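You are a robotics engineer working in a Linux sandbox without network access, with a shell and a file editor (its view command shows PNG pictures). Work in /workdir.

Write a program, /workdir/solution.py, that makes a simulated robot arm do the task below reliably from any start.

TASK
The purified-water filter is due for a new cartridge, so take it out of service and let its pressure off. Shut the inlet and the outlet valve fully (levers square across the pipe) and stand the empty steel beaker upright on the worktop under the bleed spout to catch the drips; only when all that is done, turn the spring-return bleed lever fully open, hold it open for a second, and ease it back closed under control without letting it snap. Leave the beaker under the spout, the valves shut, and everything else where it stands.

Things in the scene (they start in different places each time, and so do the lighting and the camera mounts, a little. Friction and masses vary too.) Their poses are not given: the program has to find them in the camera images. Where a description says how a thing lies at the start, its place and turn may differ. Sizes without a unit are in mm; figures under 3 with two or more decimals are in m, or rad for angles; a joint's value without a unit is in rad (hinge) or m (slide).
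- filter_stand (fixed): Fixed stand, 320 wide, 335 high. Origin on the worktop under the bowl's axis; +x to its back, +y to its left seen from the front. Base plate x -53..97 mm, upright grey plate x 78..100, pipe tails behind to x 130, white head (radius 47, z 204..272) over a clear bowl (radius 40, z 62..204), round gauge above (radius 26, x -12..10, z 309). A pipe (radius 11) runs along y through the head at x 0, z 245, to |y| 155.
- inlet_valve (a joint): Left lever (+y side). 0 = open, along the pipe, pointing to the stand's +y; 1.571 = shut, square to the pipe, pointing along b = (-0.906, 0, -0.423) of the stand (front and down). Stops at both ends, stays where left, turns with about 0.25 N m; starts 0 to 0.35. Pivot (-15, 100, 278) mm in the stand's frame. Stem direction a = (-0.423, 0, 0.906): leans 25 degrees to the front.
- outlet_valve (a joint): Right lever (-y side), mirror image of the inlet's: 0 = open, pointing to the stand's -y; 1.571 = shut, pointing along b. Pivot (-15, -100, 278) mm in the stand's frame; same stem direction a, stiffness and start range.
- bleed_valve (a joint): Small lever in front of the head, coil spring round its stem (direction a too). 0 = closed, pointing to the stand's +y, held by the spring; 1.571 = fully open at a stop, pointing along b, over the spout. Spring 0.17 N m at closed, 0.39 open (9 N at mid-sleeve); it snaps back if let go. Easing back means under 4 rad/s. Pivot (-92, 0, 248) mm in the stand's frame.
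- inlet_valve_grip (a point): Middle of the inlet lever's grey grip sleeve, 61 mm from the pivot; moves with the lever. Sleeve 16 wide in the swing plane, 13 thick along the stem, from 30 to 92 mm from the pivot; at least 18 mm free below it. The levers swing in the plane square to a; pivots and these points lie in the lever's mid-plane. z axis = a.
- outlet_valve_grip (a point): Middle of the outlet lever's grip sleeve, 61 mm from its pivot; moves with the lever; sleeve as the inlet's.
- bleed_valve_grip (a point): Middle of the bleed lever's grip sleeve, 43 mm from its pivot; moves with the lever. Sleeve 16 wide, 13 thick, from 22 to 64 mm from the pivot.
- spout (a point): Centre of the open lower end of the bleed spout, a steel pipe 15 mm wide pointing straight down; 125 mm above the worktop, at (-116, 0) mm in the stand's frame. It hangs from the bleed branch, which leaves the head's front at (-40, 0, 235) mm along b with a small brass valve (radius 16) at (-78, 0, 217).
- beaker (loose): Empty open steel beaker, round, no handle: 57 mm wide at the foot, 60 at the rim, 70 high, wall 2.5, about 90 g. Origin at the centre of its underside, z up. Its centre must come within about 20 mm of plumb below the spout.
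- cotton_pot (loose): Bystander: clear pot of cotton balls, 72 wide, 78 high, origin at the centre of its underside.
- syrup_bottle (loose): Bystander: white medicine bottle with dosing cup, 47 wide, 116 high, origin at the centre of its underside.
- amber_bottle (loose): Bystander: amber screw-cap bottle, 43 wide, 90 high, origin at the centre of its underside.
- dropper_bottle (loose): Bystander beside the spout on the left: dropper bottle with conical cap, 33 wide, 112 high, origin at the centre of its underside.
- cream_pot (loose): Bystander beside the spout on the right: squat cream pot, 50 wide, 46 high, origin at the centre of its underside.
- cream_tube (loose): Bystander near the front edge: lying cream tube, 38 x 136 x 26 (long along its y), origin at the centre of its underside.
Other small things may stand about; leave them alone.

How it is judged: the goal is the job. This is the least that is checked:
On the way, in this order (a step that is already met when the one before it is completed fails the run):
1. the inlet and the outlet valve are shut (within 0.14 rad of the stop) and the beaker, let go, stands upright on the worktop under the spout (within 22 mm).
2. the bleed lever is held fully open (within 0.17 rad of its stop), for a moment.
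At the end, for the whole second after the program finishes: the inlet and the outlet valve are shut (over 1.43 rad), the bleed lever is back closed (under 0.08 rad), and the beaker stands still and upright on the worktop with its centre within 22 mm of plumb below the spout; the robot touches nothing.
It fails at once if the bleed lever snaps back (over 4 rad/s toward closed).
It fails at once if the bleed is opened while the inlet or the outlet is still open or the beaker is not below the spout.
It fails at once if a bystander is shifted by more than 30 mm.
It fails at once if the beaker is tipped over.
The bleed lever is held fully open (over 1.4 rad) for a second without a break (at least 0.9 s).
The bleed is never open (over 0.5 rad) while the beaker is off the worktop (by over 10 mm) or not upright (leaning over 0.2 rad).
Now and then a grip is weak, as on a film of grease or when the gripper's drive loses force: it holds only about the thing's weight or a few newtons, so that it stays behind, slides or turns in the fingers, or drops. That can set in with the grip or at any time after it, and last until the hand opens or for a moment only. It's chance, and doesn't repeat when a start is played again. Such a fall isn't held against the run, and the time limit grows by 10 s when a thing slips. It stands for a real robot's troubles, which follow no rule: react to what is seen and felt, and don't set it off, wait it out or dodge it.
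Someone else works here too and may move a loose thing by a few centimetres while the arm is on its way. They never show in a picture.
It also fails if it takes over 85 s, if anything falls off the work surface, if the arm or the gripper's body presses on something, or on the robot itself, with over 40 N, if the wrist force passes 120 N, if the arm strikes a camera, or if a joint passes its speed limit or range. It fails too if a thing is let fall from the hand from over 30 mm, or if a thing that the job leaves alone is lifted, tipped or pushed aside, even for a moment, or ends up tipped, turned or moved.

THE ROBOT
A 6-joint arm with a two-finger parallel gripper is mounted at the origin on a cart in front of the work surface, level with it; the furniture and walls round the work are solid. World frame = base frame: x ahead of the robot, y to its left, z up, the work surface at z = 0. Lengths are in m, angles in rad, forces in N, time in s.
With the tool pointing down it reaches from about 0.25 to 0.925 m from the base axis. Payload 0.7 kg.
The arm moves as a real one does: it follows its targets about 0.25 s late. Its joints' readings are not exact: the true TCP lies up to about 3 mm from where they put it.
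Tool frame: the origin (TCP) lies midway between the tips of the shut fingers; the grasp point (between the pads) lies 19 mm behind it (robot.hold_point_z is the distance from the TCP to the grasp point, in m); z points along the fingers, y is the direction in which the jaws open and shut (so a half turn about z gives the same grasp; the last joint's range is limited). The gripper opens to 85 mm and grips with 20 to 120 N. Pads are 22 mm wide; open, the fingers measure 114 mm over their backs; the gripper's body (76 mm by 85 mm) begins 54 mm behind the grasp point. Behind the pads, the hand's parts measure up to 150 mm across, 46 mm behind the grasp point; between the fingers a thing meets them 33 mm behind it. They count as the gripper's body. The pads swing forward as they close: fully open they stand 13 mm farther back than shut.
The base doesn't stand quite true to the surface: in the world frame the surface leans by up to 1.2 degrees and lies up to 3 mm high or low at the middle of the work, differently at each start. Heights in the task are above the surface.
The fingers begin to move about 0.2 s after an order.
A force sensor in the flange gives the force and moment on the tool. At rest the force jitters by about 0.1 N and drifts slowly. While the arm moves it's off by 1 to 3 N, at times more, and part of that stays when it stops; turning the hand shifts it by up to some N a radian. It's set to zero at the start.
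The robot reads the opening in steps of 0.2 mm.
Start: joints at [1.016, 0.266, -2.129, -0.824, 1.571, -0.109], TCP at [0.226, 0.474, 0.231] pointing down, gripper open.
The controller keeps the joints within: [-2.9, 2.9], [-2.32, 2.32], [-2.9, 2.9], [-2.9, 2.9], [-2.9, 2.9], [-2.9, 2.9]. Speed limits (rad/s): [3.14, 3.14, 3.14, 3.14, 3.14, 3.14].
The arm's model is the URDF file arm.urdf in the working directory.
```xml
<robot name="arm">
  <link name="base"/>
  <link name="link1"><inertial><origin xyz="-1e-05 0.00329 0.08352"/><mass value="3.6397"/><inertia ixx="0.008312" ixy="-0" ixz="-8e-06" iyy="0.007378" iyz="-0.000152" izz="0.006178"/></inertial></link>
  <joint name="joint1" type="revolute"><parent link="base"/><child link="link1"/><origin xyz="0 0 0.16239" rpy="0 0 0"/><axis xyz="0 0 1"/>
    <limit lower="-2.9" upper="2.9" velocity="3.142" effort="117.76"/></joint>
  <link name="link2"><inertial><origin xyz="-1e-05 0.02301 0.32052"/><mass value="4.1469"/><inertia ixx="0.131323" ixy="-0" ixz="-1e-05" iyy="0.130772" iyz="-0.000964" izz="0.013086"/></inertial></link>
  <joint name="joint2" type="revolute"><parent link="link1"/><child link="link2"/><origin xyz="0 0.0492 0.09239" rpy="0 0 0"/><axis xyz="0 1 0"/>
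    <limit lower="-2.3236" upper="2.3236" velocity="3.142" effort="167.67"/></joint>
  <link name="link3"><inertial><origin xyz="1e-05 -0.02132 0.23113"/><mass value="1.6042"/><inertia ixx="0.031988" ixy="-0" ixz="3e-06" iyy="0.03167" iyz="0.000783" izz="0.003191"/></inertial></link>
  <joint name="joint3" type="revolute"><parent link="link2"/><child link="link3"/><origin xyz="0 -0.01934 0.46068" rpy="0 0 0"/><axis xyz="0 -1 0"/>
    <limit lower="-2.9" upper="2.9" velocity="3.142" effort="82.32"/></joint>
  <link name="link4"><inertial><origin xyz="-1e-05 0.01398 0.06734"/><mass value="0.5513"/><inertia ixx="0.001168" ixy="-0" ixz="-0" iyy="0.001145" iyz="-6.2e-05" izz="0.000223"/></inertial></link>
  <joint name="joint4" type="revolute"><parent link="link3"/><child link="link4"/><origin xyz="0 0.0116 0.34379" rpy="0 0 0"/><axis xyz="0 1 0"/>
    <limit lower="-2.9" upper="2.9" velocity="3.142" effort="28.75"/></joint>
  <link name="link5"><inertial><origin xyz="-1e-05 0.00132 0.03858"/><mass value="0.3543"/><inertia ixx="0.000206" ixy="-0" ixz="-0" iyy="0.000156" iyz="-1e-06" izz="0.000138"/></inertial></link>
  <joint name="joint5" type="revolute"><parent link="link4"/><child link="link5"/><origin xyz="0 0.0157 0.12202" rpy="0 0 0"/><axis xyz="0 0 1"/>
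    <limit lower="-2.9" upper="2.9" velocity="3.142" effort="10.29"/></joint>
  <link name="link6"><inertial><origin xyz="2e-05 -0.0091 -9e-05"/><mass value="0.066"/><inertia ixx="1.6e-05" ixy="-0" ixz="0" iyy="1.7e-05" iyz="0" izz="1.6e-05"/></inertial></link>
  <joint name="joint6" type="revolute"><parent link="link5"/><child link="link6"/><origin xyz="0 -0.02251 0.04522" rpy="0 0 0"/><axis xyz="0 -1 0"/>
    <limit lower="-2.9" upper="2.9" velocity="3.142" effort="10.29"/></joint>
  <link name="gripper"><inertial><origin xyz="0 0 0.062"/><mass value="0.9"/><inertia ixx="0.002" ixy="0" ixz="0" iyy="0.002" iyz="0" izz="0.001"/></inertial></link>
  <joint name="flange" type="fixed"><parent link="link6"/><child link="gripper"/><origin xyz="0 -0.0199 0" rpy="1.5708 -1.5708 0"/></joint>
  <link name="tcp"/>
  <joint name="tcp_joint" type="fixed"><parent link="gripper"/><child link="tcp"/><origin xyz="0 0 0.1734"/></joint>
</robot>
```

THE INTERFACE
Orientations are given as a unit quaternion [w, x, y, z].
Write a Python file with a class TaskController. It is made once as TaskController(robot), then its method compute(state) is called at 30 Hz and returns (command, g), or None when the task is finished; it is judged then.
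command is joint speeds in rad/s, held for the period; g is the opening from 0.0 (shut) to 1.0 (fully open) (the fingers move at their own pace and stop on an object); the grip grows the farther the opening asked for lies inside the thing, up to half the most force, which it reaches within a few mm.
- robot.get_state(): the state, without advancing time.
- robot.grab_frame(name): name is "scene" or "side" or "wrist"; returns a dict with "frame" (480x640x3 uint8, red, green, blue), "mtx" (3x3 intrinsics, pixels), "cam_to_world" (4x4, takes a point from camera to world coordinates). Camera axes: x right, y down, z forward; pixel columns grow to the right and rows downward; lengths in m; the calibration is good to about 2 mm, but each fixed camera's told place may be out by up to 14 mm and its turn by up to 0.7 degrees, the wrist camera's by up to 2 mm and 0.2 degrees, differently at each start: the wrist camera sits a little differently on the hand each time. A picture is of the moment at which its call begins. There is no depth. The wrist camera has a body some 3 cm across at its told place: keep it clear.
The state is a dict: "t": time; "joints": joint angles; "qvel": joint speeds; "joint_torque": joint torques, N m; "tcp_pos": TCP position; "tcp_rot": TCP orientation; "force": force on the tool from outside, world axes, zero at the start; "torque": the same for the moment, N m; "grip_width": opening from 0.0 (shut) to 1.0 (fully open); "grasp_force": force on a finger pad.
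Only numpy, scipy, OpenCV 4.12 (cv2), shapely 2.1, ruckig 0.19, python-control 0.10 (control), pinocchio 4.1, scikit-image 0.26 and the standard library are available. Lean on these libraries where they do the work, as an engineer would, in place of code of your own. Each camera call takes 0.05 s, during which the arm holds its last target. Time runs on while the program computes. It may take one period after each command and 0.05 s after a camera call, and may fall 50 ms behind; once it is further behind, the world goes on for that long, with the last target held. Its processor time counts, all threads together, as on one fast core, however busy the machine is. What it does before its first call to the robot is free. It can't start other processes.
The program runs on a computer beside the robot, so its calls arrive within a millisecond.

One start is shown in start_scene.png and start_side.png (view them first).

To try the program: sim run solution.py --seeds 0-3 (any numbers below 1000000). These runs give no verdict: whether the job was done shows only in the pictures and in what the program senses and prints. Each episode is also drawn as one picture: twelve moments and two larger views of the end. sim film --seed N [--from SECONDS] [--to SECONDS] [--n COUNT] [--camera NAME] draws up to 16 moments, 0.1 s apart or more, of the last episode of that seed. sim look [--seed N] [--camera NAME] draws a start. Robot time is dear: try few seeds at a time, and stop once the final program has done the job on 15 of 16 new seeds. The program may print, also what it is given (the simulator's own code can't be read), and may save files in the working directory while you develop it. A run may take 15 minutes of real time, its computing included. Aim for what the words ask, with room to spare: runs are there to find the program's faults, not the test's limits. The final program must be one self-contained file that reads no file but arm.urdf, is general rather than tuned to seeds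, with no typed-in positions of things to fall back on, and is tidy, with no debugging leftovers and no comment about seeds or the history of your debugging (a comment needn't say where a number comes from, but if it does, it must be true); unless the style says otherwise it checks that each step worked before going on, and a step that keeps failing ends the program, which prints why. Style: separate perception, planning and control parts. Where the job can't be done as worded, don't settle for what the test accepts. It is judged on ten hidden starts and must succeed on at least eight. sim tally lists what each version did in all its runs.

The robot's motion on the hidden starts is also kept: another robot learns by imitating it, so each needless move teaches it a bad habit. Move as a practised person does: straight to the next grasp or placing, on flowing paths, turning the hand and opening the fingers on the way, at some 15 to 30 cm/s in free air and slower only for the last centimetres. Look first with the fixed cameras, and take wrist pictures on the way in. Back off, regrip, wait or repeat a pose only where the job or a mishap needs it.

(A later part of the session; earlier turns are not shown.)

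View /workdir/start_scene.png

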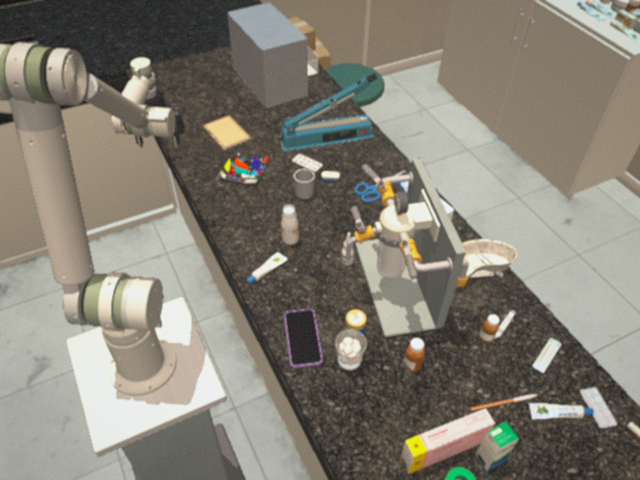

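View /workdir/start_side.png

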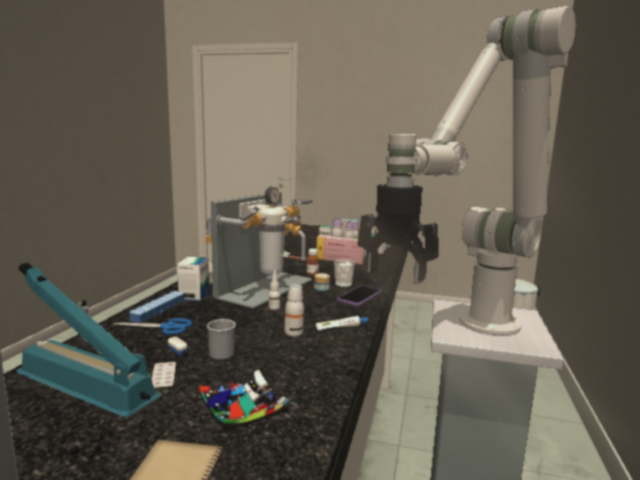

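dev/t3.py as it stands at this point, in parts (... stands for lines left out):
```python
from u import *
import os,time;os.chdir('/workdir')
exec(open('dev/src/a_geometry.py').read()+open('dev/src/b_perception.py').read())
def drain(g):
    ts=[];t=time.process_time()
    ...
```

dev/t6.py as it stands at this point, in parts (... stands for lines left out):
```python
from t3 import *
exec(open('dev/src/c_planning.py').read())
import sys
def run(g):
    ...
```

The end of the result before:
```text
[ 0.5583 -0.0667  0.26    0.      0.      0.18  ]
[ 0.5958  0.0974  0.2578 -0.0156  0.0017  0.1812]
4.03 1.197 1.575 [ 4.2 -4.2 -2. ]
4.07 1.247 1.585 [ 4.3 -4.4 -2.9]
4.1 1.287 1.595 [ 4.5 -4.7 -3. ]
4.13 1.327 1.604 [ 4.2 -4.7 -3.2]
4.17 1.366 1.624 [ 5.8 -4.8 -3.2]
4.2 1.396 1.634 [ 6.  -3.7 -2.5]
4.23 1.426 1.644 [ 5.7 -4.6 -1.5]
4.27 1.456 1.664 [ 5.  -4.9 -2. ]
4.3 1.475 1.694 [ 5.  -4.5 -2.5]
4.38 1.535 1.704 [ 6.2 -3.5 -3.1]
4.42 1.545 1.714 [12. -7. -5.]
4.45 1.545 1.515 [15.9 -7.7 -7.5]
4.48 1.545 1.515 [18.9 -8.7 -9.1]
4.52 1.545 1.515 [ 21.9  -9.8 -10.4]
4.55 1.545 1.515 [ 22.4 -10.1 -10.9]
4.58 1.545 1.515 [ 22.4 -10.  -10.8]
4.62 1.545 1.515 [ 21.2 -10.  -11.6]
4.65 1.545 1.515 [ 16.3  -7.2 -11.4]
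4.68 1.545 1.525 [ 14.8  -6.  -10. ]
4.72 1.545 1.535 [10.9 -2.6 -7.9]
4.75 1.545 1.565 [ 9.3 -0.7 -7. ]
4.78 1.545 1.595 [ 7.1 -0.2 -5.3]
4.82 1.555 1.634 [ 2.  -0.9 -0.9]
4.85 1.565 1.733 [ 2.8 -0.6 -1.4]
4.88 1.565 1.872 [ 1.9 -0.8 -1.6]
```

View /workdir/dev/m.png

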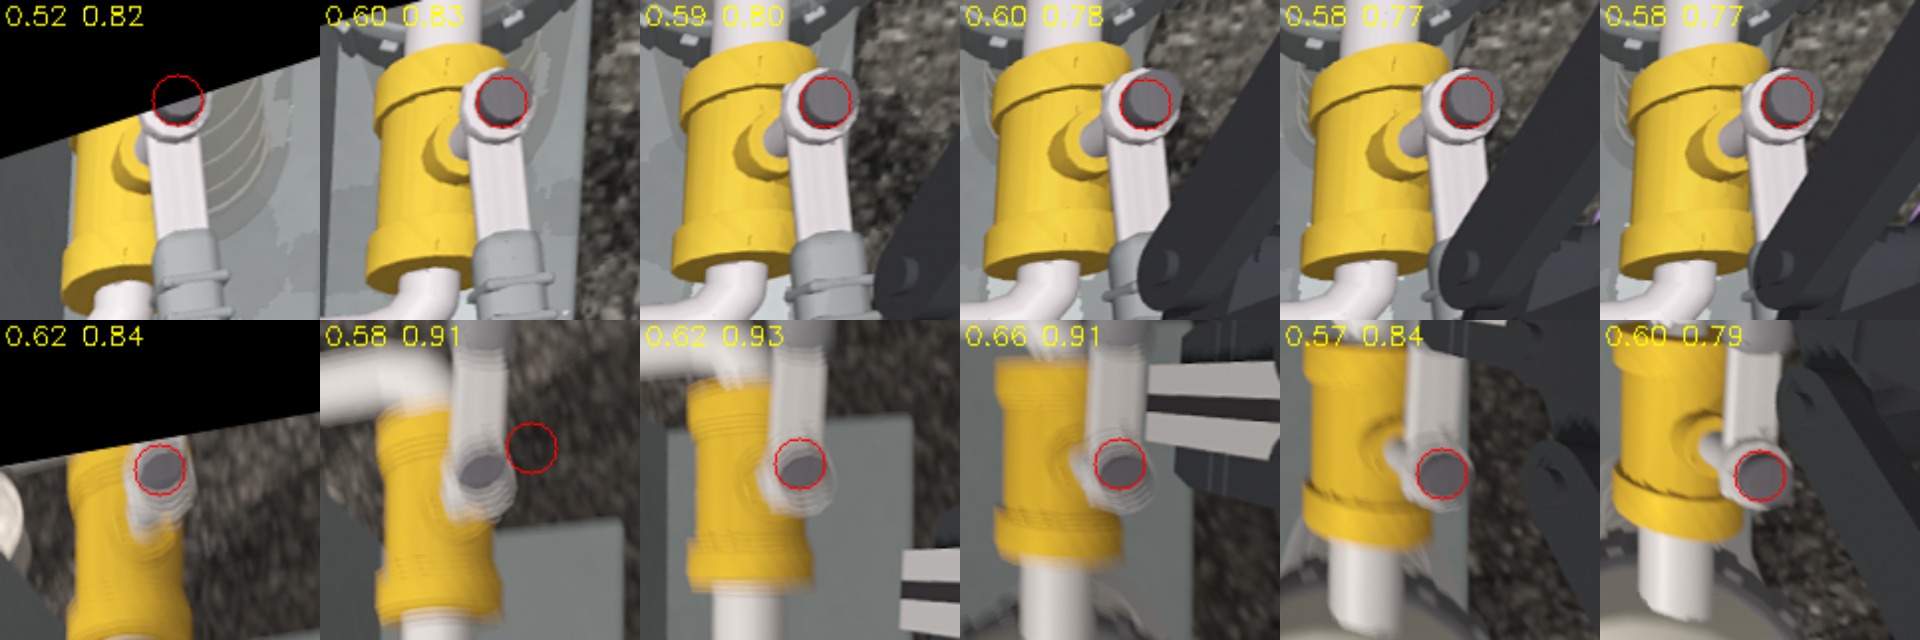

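```bash
cd /workdir/dev; cat > t14.py <<'E'
from an import *
step=.0005;R=[]
for s in (0,1,2,3,4,5,7,8,11,13,25,6):
    d=load(s);S=d['S']
    if s==6: S=Frame(S.rotation,S.origin+S.rotation@(SQUARE*.0225+EY*-.0145))
    ac,al,stem=(S.rotation@a for a in (SQUARE,EY,STEM));T=np.array([l['st']['t'] for l in d['log']]);PP=np.array([l['st']['tcp_pos'] for l in d['log']])
    for n,f,st,ph in d['fr'][2:]:
        if ph!='shut_valve': continue
        v=View(n,f,st);vel=np.array([np.interp(st['t']+.03,T,c)-np.interp(st['t']-.03,T,c) for c in PP.T])/.06
        for k,cap in enumerate(S.to_world(StandTracker.CAPS)):
            sight=v.camera.origin-cap
            if not v.shows(cap,10) or sight@stem<.7*np.linalg.norm(sight): continue
            c=cap-80*step*(ac+al);im=v.rectify(v.image,c,step*ac,step*al,(161,161),cv2.BORDER_REPLICATE)
            g=cv2.cvtColor(im,cv2.COLOR_RGB2GRAY).astype('f4');b=im[...,2].astype('f4')
            r0=circle_response(edge_directions(np.log(g+10)),13)
            eb=edge_directions(np.log(b+60));r1=circle_response(eb,13);r2=-circle_response(eb,20)
            inner=cv2.blur(b,(13,13));dark=inner<.3*np.percentile(b,97)
            br=cv2.blur(v.rectify(v.brass(),c,step*ac,step*al,(161,161)),(71,71))
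            res=[]
            for sc in (r0,r1,np.where(dark|(br<.1),0,r1),np.where(dark|(br<.1),0,r1+.4*r2)):
                _,m,_,l=cv2.minMaxLoc(sc.astype('f4'));res+=[m,(l[0]-80)/2,(l[1]-80)/2]
            R.append([s,k,vel@ac,vel@al]+res)
R=np.array(R);print(len(R))
for j in range(4):
    m=R[:,4+3*j];e=np.hypot(R[:,5+3*j],R[:,6+3*j]);ok=e<4
    print(j,'hits',ok.sum(),'hit score pct',np.percentile(m[ok],[2,10,50]).round(2),'miss scores',np.sort(m[~ok])[::-1][:14].round(2),'err',np.median(e[ok]).round(2))
ok=np.hypot(R[:,14],R[:,15])<5
for s in np.unique(R[:,0]):
    r=R[ok&(R[:,0]==s)];print(s,len(r),np.polyfit(r[:,3],r[:,15],1).round(1),r[:,15].std().round(2))
E
python3 t14.py
```

```text
213
0 hits 130 hit score pct [0.58 0.63 0.78] miss scores [0.66 0.66 0.63 0.62 0.62 0.6  0.59 0.59 0.59 0.59 0.59 0.59 0.59 0.59] err 0.5
1 hits 126 hit score pct [0.49 0.58 0.7 ] miss scores [0.63 0.6  0.59 0.58 0.58 0.58 0.57 0.57 0.57 0.57 0.56 0.56 0.56 0.55] err 0.5
2 hits 152 hit score pct [0.41 0.42 0.68] miss scores [0.61 0.59 0.58 0.58 0.58 0.58 0.57 0.57 0.56 0.56 0.56 0.55 0.55 0.55] err 0.71
3 hits 153 hit score pct [0.48 0.48 0.77] miss scores [0.74 0.74 0.68 0.68 0.68 0.67 0.67 0.67 0.67 0.67 0.67 0.67 0.67 0.67] err 0.71
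0.0 11 [ 0.4 -0. ] 0.51
1.0 4 [8.8 0.4] 0.22
2.0 12 [2.4 0.3] 0.64
3.0 3 [0. 0.] 0.0
4.0 11 [3.6 0.4] 0.68
5.0 11 [1.7 0. ] 0.45
Traceback (most recent call last):
  File "/workdir/dev/t14.py", line 29, in <module>
    r=R[ok&(R[:,0]==s)];print(s,len(r),np.polyfit(r[:,3],r[:,15],1).round(1),r[:,15].std().round(2))
                                       ~~~~~~~~~~^^^^^^^^^^^^^^^^^^
TypeError: expected non-empty vector for x
```

```bash
cd /workdir/dev; python3 - <<'E'
s=open('t14.py').read()
s=s.replace("if ph!='shut_valve': continue","if ph!='shut_valve' or (s==6 and st['t']>3.4) or (s==11 and st['t']>7.2): continue").replace("SQUARE*.0225+EY*-.0145","SQUARE*.023+EY*-.0145")
s=s.replace("            R.append(","            if np.hypot(*res[10:12])>3 or res[9]<.6:\n                q=im[...,::-1].copy();cv2.circle(q,l,13,(0,0,255));cv2.circle(q,(80,80),2,(0,255,0));cv2.putText(q,f'{s} {k} {res[9]:.2f} {sight@stem/np.linalg.norm(sight):.2f}',(2,12),0,.45,(0,255,255));M.append(q)\n            R.append(").replace("R=[]","R=[];M=[]")
s=s[:s.index("ok=np.hypot(R[:,14]")]+"M+=[M[0]*0]*11;cv2.imwrite('dev/m.png',np.vstack([np.hstack(M[i*12:i*12+12]) for i in range(len(M)//12)]))"
open('t14.py','w').write(s)
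E
python3 t14.py
```

View /workdir/dev/m.png

```text
162
0 hits 130 hit score pct [0.58 0.63 0.78] miss scores [0.66 0.66 0.63 0.62 0.62 0.6  0.59 0.59 0.59 0.59 0.59 0.58 0.58 0.57] err 0.5
1 hits 125 hit score pct [0.5  0.59 0.71] miss scores [0.63 0.6  0.59 0.58 0.58 0.58 0.57 0.57 0.57 0.57 0.56 0.56 0.53 0.51] err 0.5
2 hits 126 hit score pct [0.48 0.57 0.7 ] miss scores [0.61 0.59 0.58 0.58 0.58 0.58 0.57 0.57 0.56 0.56 0.55 0.55 0.53 0.47] err 0.5
3 hits 127 hit score pct [0.55 0.65 0.79] miss scores [0.74 0.74 0.68 0.67 0.67 0.67 0.64 0.61 0.57 0.56 0.56 0.55 0.54 0.52] err 0.71
```

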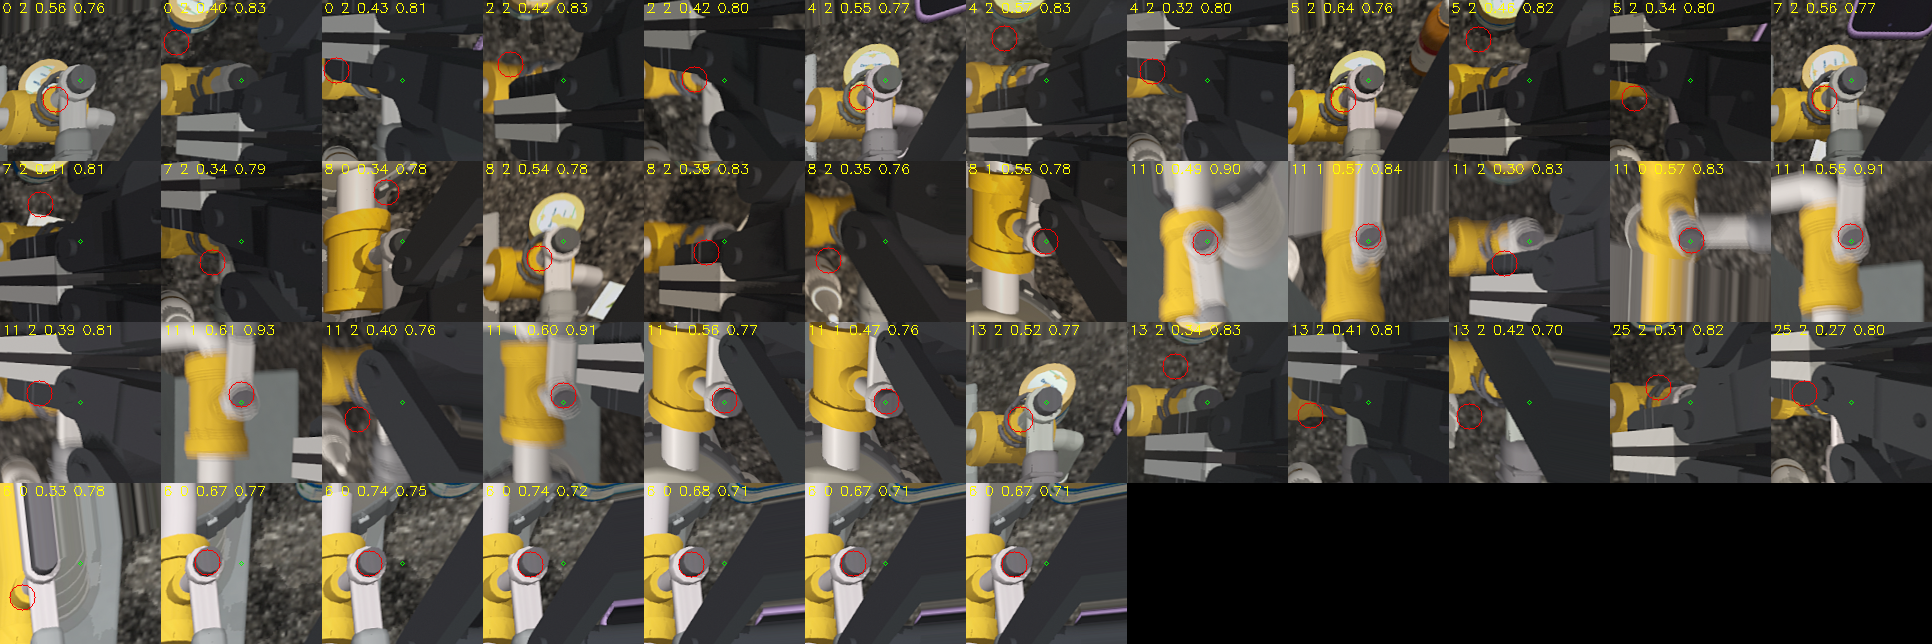

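```bash
cd /workdir/dev; python3 - <<'E'
from sub import sub
def between(f,a,b):
    s=open('src/'+f).read();return s[s.index(a):s.index(b)]
sub('a_geometry.py',("BEAKER_RADIUS, BEAKER_HEIGHT = 0.030, 0.070\n","BEAKER_RADIUS, BEAKER_FOOT_RADIUS, BEAKER_HEIGHT = 0.030, 0.0285, 0.070\nPLUMB_TOLERANCE = 0.020                         # of the beaker's centre below the spout\n"))
sub('b_perception.py',
("def __init__(self, name, shot, state):","def __init__(self, name, shot, state, speed=0.0):"),
("        self.grey = cv2.cvtColor","        self.blur = 0.0007 + 0.008 * speed      # how far things may seem out of place\n        self.grey = cv2.cvtColor"),
('''    def brass(self, saturation=120):
        hsv = cv2.cvtColor(self.image, cv2.COLOR_RGB2HSV)
        return cv2.inRange(hsv, (14, saturation, 70), (27, 255, 255)).astype(np.float32) / 255

''',''),
("GaussianBlur(self.brass(),","GaussianBlur(yellow(self.image),"),("GaussianBlur(view.brass(),","GaussianBlur(yellow(view.image),"),("scene.brass(saturation=70)","yellow(scene.image, saturation=70)"),
('''class View:''','''def yellow(image, saturation=120):
    """1 where the image has the colour of brass, else 0."""
    hsv = cv2.cvtColor(image, cv2.COLOR_RGB2HSV)
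    return cv2.inRange(hsv, (14, saturation, 70), (27, 255, 255)).astype(np.float32) / 255


class View:'''),
('''    def hidden(self, stand):
        """Mask of the pixels covered by the hand or by the stand's plates."""
        mask = np.zeros_like(self.grey)
        spheres = hand_spheres(self.opening)[:-1]
        centres = spheres[:, :3] @ tool_axes(self.pose) + self.pose[:3]
        depths = self.camera.to_local(centres)[:, 2]
        for pixel, depth, radius in zip(self.project(centres), depths, spheres[:, 3]):
            if depth > 0.05:
                size = (radius + (0.002 if self.on_hand else 0.012)) * self.intrinsics[0, 0] / depth
                cv2.circle(mask, tuple(pixel.astype(int)), int(size), 1, -1)
''','''    def covered_by(self, centres, radii):
        """Mask of the pixels in which these spheres appear."""
        mask = np.zeros_like(self.grey)
        for pixel, depth, radius in zip(self.project(centres), self.camera.to_local(centres)[:, 2], radii):
            if depth > 0.05:
                cv2.circle(mask, tuple(pixel.astype(int)), int(radius * self.intrinsics[0, 0] / depth), 1, -1)
        return mask

    def hand(self, margin):
        spheres = hand_spheres(self.opening)[:-1]
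        return self.covered_by(spheres[:, :3] @ tool_axes(self.pose) + self.pose[:3], spheres[:, 3] + margin)

    def hidden(self, stand):
        """Mask of the pixels covered by the hand or by the stand's plates."""
        mask = self.hand(0.002 if self.on_hand else 0.012)
'''),
("# (cap, camera position, ray)","# (cap, camera position, ray, uncertainty)"),
(between('b_perception.py',"            reach = 35 if","    def _solve"),'''            reach = 30 if self.confirmed[index] >= 2 else 80
            plane = cap - reach * step * (across + along), step * across, step * along, (2 * reach + 1,) * 2
            patch = view.rectify(view.image, *plane, cv2.BORDER_REPLICATE)
            grey, brass = cv2.cvtColor(patch, cv2.COLOR_RGB2GRAY).astype(np.float32), yellow(patch)
            # A cap is a grey disc in a bright hub, close to brass.
            plausible = (cv2.blur(brass, (15, 15)) < 0.1) & (cv2.blur(brass, (71, 71)) > 0.05)
            plausible &= cv2.blur(grey, (13, 13)) > 0.27 * np.percentile(grey, 97)
            plausible &= view.rectify(in_sight, *plane) > 0
            response = circle_response(edge_directions(np.log(grey + 30)), CAP_RADIUS / step)
            _, score, _, (column, row) = cv2.minMaxLoc(response * plausible)
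            if score > 0.45:
                ray = plane[0] + step * (column * across + row * along) - view.camera.origin
                self.sightings.append((index, view.camera.origin, ray / np.linalg.norm(ray), view.blur))
        if len(self.sightings) > before:
            self._solve()

'''),
("        step, before = 0.0005, len(self.sightings)\n","        step, before, in_sight = 0.0005, len(self.sightings), 1 - view.hand(-0.002)\n"),
("if not view.shows(cap, 10) or","if not view.shows(cap, 20) or"),
("caps, eyes, rays = (","caps, eyes, rays, blurs = ("),("keepdims=True)) / 0.0007","keepdims=True)) / blurs[:, None]"),
("axis=1) < 4\n","axis=1) < 3\n"),
("class Survey:",'''@dataclass
class Spot:
    """A place to stand the beaker on."""
    centre: np.ndarray
    room: float = np.inf        # between its foot and the nearest thing
    away: np.ndarray = None     # direction away from that thing

    @property
    def tight(self):
        return self.room < 0.015


def spot_under_spout(views, stand):
    """The best Spot for the beaker. A thing may lie partly under the spout, and then the beaker
    has to stand as far out of plumb as it needs to be clear of it."""
    step, half = 0.001, 70
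    plumb = stand.to_world(SPOUT_FOOT)
    plane = plumb + (-half * step, -half * step, 0.007), step * EX, step * EY, (2 * half + 1,) * 2
    overhead = [(point, radius + 0.003) for start, end, radius in STAND_CAPSULES[3:8]
                for point in np.linspace(start, end, 8)]
    votes, voters = np.zeros(plane[3]), np.full(plane[3], 1e-9)
    for view in views:
        if not view.shows(plumb, -60):
            continue
        hidden = view.hidden(stand) | view.covered_by(stand.to_world([p for p, _ in overhead]), [r for _, r in overhead])
        visible = view.rectify((1 - hidden) * 255, *plane) > 250
        colour = cv2.GaussianBlur(view.rectify(view.image, *plane, cv2.BORDER_REPLICATE), (0, 0), 0.8) + np.float32(10)
        grey, level = colour.mean(2), worktop_level(view, view.grey) + 10
        if visible.sum() > 500 and level > 10:
            tint = colour / grey[..., None]
            tinted = (np.abs(tint - np.median(tint[visible], axis=0)).max(2) > 0.1) & (grey > level)
            bright = cv2.morphologyEx((grey > 1.65 * level).astype(np.uint8), cv2.MORPH_OPEN, disc(4))
            weight = visible / (view.blur if view.on_hand else 0.02)
            votes += weight * (bright | cv2.morphologyEx(tinted.astype(np.uint8), cv2.MORPH_OPEN, disc(1)))
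            voters += weight
        yield
    _, labels, stats, _ = cv2.connectedComponentsWithStats((votes > 0.6 * voters).astype(np.uint8))
    things = (labels > 0) & (stats[labels, cv2.CC_STAT_AREA] > 100)
    room = np.minimum(step * cv2.distanceTransform((~things).astype(np.uint8), cv2.DIST_L2, cv2.DIST_MASK_PRECISE),
                      0.06) - BEAKER_FOOT_RADIUS
    y, x = step * np.mgrid[-half:half + 1, -half:half + 1]
    offset = np.hypot(x, y)
    merit = np.minimum(np.minimum(room, PLUMB_TOLERANCE - offset), 0.009) - 0.05 * offset
    best = np.unravel_index(np.where(offset <= PLUMB_TOLERANCE, merit, -1).argmax(), merit.shape)
    if room[best] < -0.003:
        raise JobFailed("something lies under the spout and leaves no room for the beaker")
    slope_y, slope_x = np.gradient(cv2.GaussianBlur(room, (0, 0), 2))
    away = np.array([slope_x[best], slope_y[best], 0.0])
    return Spot(plumb + (x[best], y[best], 0.0), room[best], away / (np.linalg.norm(away) + 1e-9))


class Survey:'''),
(between('b_perception.py',"        # Remove the things of known size","        # Slivers narrower"),'''        heights, known = heights.astype(np.float32), np.zeros(heights.shape, np.float32)

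        def explain(centre, radius, height):
            """Removes a round thing and the space it hides from the overview camera; returns its cells."""
            sight = centre + height * EZ - self.overview
            sight /= np.hypot(*sight[:2])
            dx, dy = GRID_X - centre[0], GRID_Y - centre[1]
            along, across, reach = dx * sight[0] + dy * sight[1], dy * sight[0] - dx * sight[1], radius + 0.01
            hidden = (along > 0) & (abs(across) < reach) & (heights < height + 0.025 + (along - reach) * sight[2])
            heights[hidden | (dx * dx + dy * dy < reach ** 2)] = 0.0
            return dx * dx + dy * dy < radius ** 2

        for place in beaker_places:
            explain(place, BEAKER_RADIUS, BEAKER_HEIGHT)
            yield
        for centre, radius, height in self.low_things:
            known[explain(centre, radius + 0.003, height)] = height + 0.004
            yield
        for _ in range(3):
            for centre, radius in self._bottles(heights):
                known[explain(centre, radius, self.TALLEST_BOTTLE)] = self.TALLEST_BOTTLE
                yield

'''),
("        heights = heights.astype(np.float32)\n        solid","        solid"),
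("    def heights(self, stand, beaker_places):",'''    @staticmethod
    def _bottles(heights):
        """Centre and radius of each small, tall patch. Seen from one side only, a round thing leaves
        a long patch that is highest at the end where the thing stands."""
        footprints = cv2.morphologyEx((heights > 0.015).astype(np.uint8), cv2.MORPH_OPEN, disc(2))
        count, labels, stats, _ = cv2.connectedComponentsWithStats(footprints)
        radii = cv2.distanceTransform(footprints, cv2.DIST_L2, cv2.DIST_MASK_PRECISE) * CELL
        smooth, bottles = cv2.blur(heights, (3, 3)), []
        for label in np.flatnonzero(stats[:, cv2.CC_STAT_AREA] * CELL ** 2 < 0.015):
            patch = labels == label
            radius = radii[patch].max()
            centre, height = best_match(smooth, patch & (radii > radius - 0.7 * CELL))
            if height > 0.075 and 0.016 < radius < 0.05:
                bottles.append((centre, radius + CELL / 2))
        return bottles

    def heights(self, stand, beaker_places):'''),
("count, labels, stats, _ = cv2.connectedComponentsWithStats(footprints)","_, labels, stats, _ = cv2.connectedComponentsWithStats(footprints)"),
)
sub('c_planning.py',
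("SWING + 0.002 / lever.push_radius, SWING + OVERSWING","SWING, SWING + OVERSWING"),
("    goal: np.ndarray\n    final","    goal: Spot\n    final"),
('''self._grip_costs(goal, yaws, pitch, RELEASE))''','''self._grip_costs(goal.centre, yaws, pitch, RELEASE))'''),
("np.arctan2(goal[1], goal[0])","np.arctan2(*goal.centre[1::-1])"),
("np.radians([34, 39, 43] if","np.radians([34, 39, 42, 45] if"),
("self.gaps(raised(poses, 0.025), holding_spheres(pitch), floor=False)])","self.gaps(raised(poses, 0.01), hand, floor=False),\n                          self.gaps(raised(poses, OVER_TUBE), holding_spheres(pitch), floor=False)])"),
("LEAD_IN = (","OVER_TUBE = TUBE_HEIGHT + 0.014\nLEAD_IN = ("),
(between('c_planning.py',"    def clear_place","    def is_clear"),'''    def clear_spot(self, beaker):
        """A roomy Spot in front of the stand, on the beaker's way, where it can be taken from the side."""
        room = cv2.distanceTransform((self.obstacles.heights == 0).astype(np.uint8), cv2.DIST_L2, 5) * CELL
        local = self.stand.to_local(vectors(GRID_X, GRID_Y, 0.0)) - SPOUT_FOOT
        way = np.hypot(local[..., 0], local[..., 1]) + np.hypot(GRID_X - beaker[0], GRID_Y - beaker[1])
        place, _ = best_match(np.minimum(room, 0.085) - 0.1 * way,
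                              (local[..., 0] < 0) & (GRID_X > 0.35) & (abs(local[..., 1]) > 0.08))
        return Spot(place + self.stand.origin[2] * EZ)

    def fetch(self, head, opening, beaker, goal, final):
        """A grasp that can be carried through to the goal and the path to it from the nodes head,
        or None."""
        openings = np.interp(np.arange(self.NODES), (1, 6), (opening, OPEN))
        for grasp in (yield from self.grasps(head[0], beaker, goal, final)):
            pose = grip_poses(beaker, grasp.pick_yaw, grasp.pitch)
            if (yield from self.carry(pose, grasp)) is None:
                continue
            tail = [backed_off(pose, distance) for distance in LEAD_IN]
            poses, gap = yield from self.route(head, tail, self._hands(openings), beaker)
            if gap > self.LEAST_GAP:
                speeds = np.interp(arc_lengths(poses[::-1])[::-1], (0.02, 0.12), (NEAR_SPEED, FREE_SPEED))
                opened = np.interp(np.arange(len(poses)) / 12 - len(head), (1, 5), (opening, OPEN))
                return grasp, Path(self.arm, (poses, speeds, opened))
        return None

    def can_place(self, goal):
        return any(np.isfinite(self._grip_costs(goal.centre, self.YAWS, pitch, RELEASE)).any() for pitch in self.SIDE_PITCHES)

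    def carry(self, pose, grasp, least_gap=LEAST_GAP):
        """The path from the grip pose to the worktop at the grasp's goal, or None."""
        end = grip_poses(grasp.goal.centre, grasp.place_yaw, grasp.pitch)
        drop = (OVER_TUBE, 0.029, 0.02) if grasp.goal.tight else (0.018, 0.010, 0.004)
        poses, gap = yield from self.route([raised(pose, h) for h in (0.0, 0.009, 0.018)], [raised(end, h) for h in drop],
                                           holding_spheres(grasp.pitch), carrying=True)
        if gap < least_gap:
            return None
        done = arc_lengths(poses)
        speeds = np.interp(np.minimum(done, done[-1] - done), (0.018, 0.05), (0.8 * NEAR_SPEED, CARRY_SPEED))
        down = rounded(poses[-1], raised(end, -OVERTRAVEL))
        return Path(self.arm, (poses, speeds, GRIP), (down, TOUCH_SPEED * (1.3 if grasp.goal.tight else 1.0), GRIP))

'''),
('''        yaws = np.radians(np.arange(-130, 156, 5))
        pitches = np.radians([34, 39, 42, 45] if final else [60, 85])
''','''        yaws, pitches = self.YAWS, self.SIDE_PITCHES if final else self.TOP_PITCHES
'''),
("    NODES = 18\n","    NODES = 18\n    YAWS = np.radians(np.arange(-130, 156, 5))\n    SIDE_PITCHES, TOP_PITCHES = np.radians([34, 39, 42, 45]), np.radians([60, 85])\n"),
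)
sub('d_control.py',
("0.8 * LAG, self","1.2 * LAG, self"),
('''the rise is counted from the force felt shortly before contact is expected."""''','''the rise is counted from the force felt just before."""'''),
('''        if not expected:
            self.before.append(push)
        return expected and len(self.before) > 0 and push > np.mean(self.before) + self.rise
''','''        rise = push - np.mean(self.before) if self.before else 0.0
        if not expected or rise < self.rise / 3:
            self.before.append(push)
        return expected and rise > self.rise
'''),
("        self.state = state\n        self.forces","        if self.state is not None:\n            self.speed = np.linalg.norm(np.subtract(state[\"tcp_pos\"], self.state[\"tcp_pos\"])) / max(state[\"t\"] - self.now, PERIOD)\n        self.state = state\n        self.forces"),
("self.state, self.servo = None, None","self.state, self.servo, self.speed = None, None, 0.0"),
("grab_frame(camera), self.state)","grab_frame(camera), self.state, self.speed)"),
('''    def guard(self, limit=35.0):
        if np.linalg.norm(self.force) > limit:''','''    def guard(self):
        """Ends the job on a knock, once any push from the step before has died away."""
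        if self.servo.clock > 0.6 and np.linalg.norm(self.force) > 35.0:'''),
)
sub('e_job.py',
("    PLACE_TOLERANCE = 0.014\n",""),
("        self.unsurveyed = []        # wrist views that are worked in only if a new plan is needed\n","        self.views = []             # of the worktop, taken with an empty hand\n        self.unsurveyed = []        # those that are carved with only if a new plan is needed\n"),
("        self.tracker = StandTracker(scene, side)\n","        self.tracker = StandTracker(scene, side)\n        self.views.append(scene)\n"),
('''                if above and servo.clock > 0.4 and control.picture_due(0.14 if urgent else 0.28):
                    view = yield from control.picture()
                    self.tracker.update(view)
                    control.later(self.survey.add_wrist(view, self.stand))
                elif not above and servo.remaining < 0.1 and control.picture_due(0.5):
                    control.later(self.survey.add_wrist((yield from control.picture()), self.stand))
''','''                if above and (leaving or servo.clock > 0.4) and control.picture_due(0.14 if urgent else 0.28):
                    view = yield from control.picture()
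                    self.tracker.update(view)
                    self.views.append(view)
                    control.later(self.survey.add_wrist(view, self.stand))
'''),
("np.linalg.norm(control.force) > 25 and not above","np.linalg.norm(control.force) > 35 and not above"),
("np.linalg.norm(control.force) > 30:","np.linalg.norm(control.force) > 40:"),
('''                        self.beaker, checked = place, True
                misplaced = np.linalg.norm((self.beaker - goal)[:2]) > self.PLACE_TOLERANCE
''','''                        if not checked or np.linalg.norm((place - self.beaker)[:2]) > 0.008:
                            self.beaker, checked = place, True      # the nearest view is the most exact
                misplaced = np.linalg.norm((self.beaker - goal)[:2]) > PLUMB_TOLERANCE + 0.0015
'''),
('''        yield from self.control.move(ease_back_path(self.arm, self.stand, max(angle, 0.01)))
''','''        self.servo.start(ease_back_path(self.arm, self.stand, max(angle, 0.01)))
        while self.servo.overtime < LAG:
            yield
'''),
(between('e_job.py',"        obstacles = Obstacles(","    def replan"),'''        heights = yield from self.survey.heights(self.stand, self.beaker_places)
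        goal = yield from spot_under_spout(self.views, self.stand)
        # The survey draws things a cell too wide; that reserve is given up only if nothing else works.
        for heights in (heights, np.where(heights > 0.06, cv2.erode(heights, disc(1)), heights)):
            obstacles = Obstacles(heights, self.stand)
            yield from obstacles.build()
            self.planner = planner = Planner(self.arm, obstacles)
            plan = yield from planner.fetch(head, opening, self.beaker, goal, final=True)
            if plan is None and not self.lifted_out and planner.can_place(goal):
                plan = yield from planner.fetch(head, opening, self.beaker, planner.clear_spot(self.beaker), final=False)
            if plan is not None:
                return plan
        raise JobFailed("there is no room to take the beaker and bring it under the spout")

    def plan_carry(self, pose, grasp):
        if grasp.final:
            grasp.goal = yield from spot_under_spout(self.views, self.stand)
        return (yield from self.planner.carry(pose, grasp, least_gap=0.0))

'''),
("self.beaker, self.beaker_places = None, []\n","self.beaker, self.beaker_places = None, []\n        self.lifted_out = False     # a hemmed-in beaker is first moved to a clear spot, once\n"),
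('''                return (yield from control.outcome(way_up)) if grasp.final else None
''','''                self.lifted_out |= not grasp.final
                return (yield from control.outcome(way_up)) if grasp.final else None
'''),
("                self.unsurveyed.append(view)\n","                self.views.append(view)\n                self.unsurveyed.append(view)\n"),
("            near = servo.remaining < 0.3\n            if near and servo.remaining > 0.012 and control.picture_due(0.17):","            if servo.remaining > 0.012 and control.picture_due(0.17 if servo.remaining < 0.25 else 0.35):"),
("control.later(self.planner.carry(servo.pose, grasp))","control.later(self.plan_carry(servo.pose, grasp))"),
(between('e_job.py',"        def in_hand(","    def put_down"),'''        def in_hand(place, pose):
            return tool_axes(pose) @ (place - pose[:3])

        gripped = held = in_hand(self.beaker, view.pose)
        goal = grasp.goal
        end = grip_poses(goal.centre, grasp.place_yaw, grasp.pitch)
        servo.start(path)
        while servo.remaining > OVERTRAVEL + (0.03 if goal.tight else 0.02):
            self.beaker = control.pose[:3] + held @ tool_axes(control.pose)
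            if control.state["grip_width"] < width - 0.06:
                print("The beaker has slipped out of the fingers.")
                yield from control.brake()
                return "lost"
            if servo.clock > 0.2 and control.picture_due(0.1 if servo.clock < 0.7 else 0.2):
                view = yield from control.picture()
                place = fit_beaker(view, view.pose[:3] + held @ tool_axes(view.pose), 0.015)
                if place is not None:
                    held = in_hand(place, view.pose)
                    if np.linalg.norm(held - gripped) > 0.005 and self.planner.obstacles.room_to_stand(place):
                        print("The beaker is slipping; putting it down.")
                        yield from self.put_down(view.pose, place)
                        return "slipped"
            servo.shift[:3] = goal.centre - end[:3] - held @ tool_axes(end)
            control.guard()
            yield
        if grasp.final:
            self.way_up = control.later(self.planner.to_bleed(end + servo.shift, goal.centre))
        return (yield from self.set_down(goal, held))

    def set_down(self, goal, held):
        """Follows the path down until the beaker stands. If it lands on the edge of a thing beside
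        the spot, it is lifted a little and tried further from that thing."""
        control, servo = self.control, self.servo
        for _ in range(self.TRIES):
            touch = Touch(-EZ, 3.5)
            while True:
                self.beaker = control.pose[:3] + held @ tool_axes(control.pose)
                height = self.beaker[2] - goal.centre[2]
                lowering = servo.pose[2] < control.pose[2] and height < (0.025 if goal.tight else 0.01)
                if touch.felt(control.force, lowering):
                    break
                if servo.overtime > LAG + 0.2 or control.state["grip_width"] < BEAKER_OPENING - 0.09:
                    print("The beaker was not felt to land.")
                    servo.halt(servo.pose)
                    return "lost"
                control.guard()
                yield
            aside = moved(np.r_[servo.pose[:2], control.pose[2], servo.pose[3:]], 0.0025 * goal.away) if goal.tight else None
            servo.halt(control.pose)
            if not goal.tight or height < 0.004:
                return "placed"
            print("The beaker has landed on something; trying a little aside.")
            hop = rounded(servo.pose, raised(servo.pose, 0.005), raised(aside, 0.006), aside)
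            down = rounded(aside, raised(aside, -height - OVERTRAVEL))
            servo.start(Path(self.arm, (hop, NEAR_SPEED, GRIP), (down, TOUCH_SPEED, GRIP)))
        raise JobFailed("the beaker does not come to stand on the worktop under the spout")

'''),
('''            ending, way_up = yield from self.carry(grasp)''','''            ending = yield from self.carry(grasp)'''),
("control.outcome(way_up)) if","control.outcome(self.way_up)) if"),
('''            return "lost", None
''','''            return "lost"
'''),
('''"lost", and the plan for the way on."""''','''"lost"."""'''),
("self.tracker = self.planner = None","self.tracker = self.planner = self.way_up = None"),
)
E
cat src/[a-e]_*.py > ../solution.py
cat > t15.py <<'E'
from t12 import *
o=[]
for s in sys.argv[1:]:
    d=load(s);fr=[f for f in d['fr'] if f[3] in('','shut_valve')];T=np.array([l['st']['t'] for l in d['log']]);sp=np.linalg.norm(np.gradient(np.array([l['st']['tcp_pos'] for l in d['log']]),T,axis=0),axis=1)
    V=[View(n,f,st,np.interp(st['t'],T,sp)) for n,f,st,ph in fr[:20]];tr=StandTracker(*V[:2]);cf=[]
    for v in V[2:]: tr.update(v);cf.append(''.join(map(str,np.minimum(tr.confirmed,9))))
    S=tr.frame;print(s,' '.join(cf),len(tr.sightings),(1000*(tr.fit-d['fit'])).round(1))
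    sv=Survey();run(sv.add_fixed(V[0],V[1],S))
    for v in V[2:]: run(sv.add_wrist(v,S))
    B=sv.beaker_places(S);b=B[-1];H=run(sv.heights(S,B));O=Obstacles(H,S);run(O.build());P=Planner(Arm(),O);t=time.time();G=run(spot_under_spout([V[0]]+V[2:],S));t=time.time()-t;g=S.to_world(SPOUT_FOOT)
    r=run(P.fetch(off_lever(S,OUTLET),SHUT,b,G,True))
    print('   spot',(1000*(G.centre-g)).round(),round(G.room*1000,1),round(t,2),P.can_place(G),r and np.degrees([r[0].pitch,r[0].pick_yaw,r[0].place_yaw]).round(), r and (P.gaps(run(P.carry(r[1].poses[-1],r[0])).poses[:-40],holding_spheres(r[0].pitch),floor=False).min().round(3)))
    im=top(H).copy();px=lambda p:(int((.70-p[1])/CELL*3),int((.9-p[0])/CELL*3));cv2.circle(im,px(G.centre),18,(255,255,255));cv2.circle(im,px(b),18,(255,255,255))
    if r: cv2.polylines(im,[np.array([px(p) for p in run(P.carry(r[1].poses[-1],r[0])).poses])],False,(0,0,255))
    c=g+[.07,.07,.007];v=max(V[2:],key=lambda v:v.rectify(1-v.hidden(S),c,-EY*.001,-EX*.001,(140,140)).sum());q=v.rectify(v.image,c,-EY*.0005,-EX*.0005,(280,280))[...,::-1].copy();cv2.circle(q,(int((c-G.centre)[1]*2000),int((c-G.centre)[0]*2000)),57,(0,255,0))
    o.append(np.hstack([im[110:390,90:760],q]))
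o+=[o[0]*0]
cv2.imwrite('dev/m.png',np.vstack([np.hstack(o[2*i:2*i+2]) for i in range(len(o)//2)]))
E
python3 t15.py 0 2 4 5 6 7 8 11 13 25
```

View /workdir/dev/m.png

```text
0 000 000 000 000 000 000 000 100 200 300 400 501 611 721 731 741 12 [-0.  -0.1 -0.9 -2.   0.9 -1. ]
   spot [0. 0. 0.] 31.5 0.08 True [39. 30. 45.] 0.014
2 000 000 000 000 000 000 100 200 300 400 501 611 621 631 641 11 [ 0.2 -0.2 -0.7 -2.1 -1.5  0.6]
   spot [0. 0. 0.] 31.5 0.08 True [ 39. -45. -45.] 0.014
4 000 000 000 000 000 000 100 200 300 400 501 611 721 731 741 13 [ 0.  -0.1 -0.6  4.1 -2.2  1.7]
   spot [0. 0. 0.] 26.0 0.08 True [ 39. -45. -30.] 0.013
5 000 000 000 000 000 000 000 100 200 300 400 501 601 711 721 731 12 [ 0.2 -0.2  0.3 -4.4  0.9  1.3]
   spot [0. 0. 0.] 31.5 0.08 True [42. 30. 30.] 0.007
6 000 000 000 000 000 000 100 200 300 400 500 600 700 800 900 900 900 900 12 [ -2.3 -13.1   1.2   0.6  -0.    7. ]
   spot [ 0. -1.  0.] 9.1 0.1 True [39. 65. 40.] 0.013
7 000 000 000 000 100 200 300 400 500 601 711 721 731 741 12 [ 0.  -0.2 -1.  -2.9  1.6 -0.1]
   spot [ 6. 19.  0.] -2.0 0.1 False None None
8 000 000 000 000 100 200 200 300 401 511 521 531 541 12 [ 0.1  0.6 -0.4  6.3 -1.1  2.8]
   spot [0. 0. 0.] 10.0 0.12 True [34. 70. 70.] 0.009
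11 000 000 000 000 000 100 200 300 400 500 600 700 800 900 901 911 921 931 18 [ 0.2  1.3 -1.3  8.6 -1.4  6.2]
   spot [17.  3.  0.] 2.6 0.1 True [34. 65. 65.] 0.001
13 000 000 000 000 000 000 100 200 300 400 500 600 700 801 911 921 931 941 17 [ 0.3  0.2 -1.4  2.  -3.6  2.5]
   spot [13. -3.  0.] 6.7 0.09 True [ 42. -25.  70.] 0.005
25 000 000 000 000 000 000 000 100 200 300 400 500 600 700 801 911 921 931 14 [ 0.3  0.4 -0.9  4.4  0.6  0.8]
   spot [0. 0. 0.] 21.1 0.09 True [ 39. -25.  40.] 0.005
```

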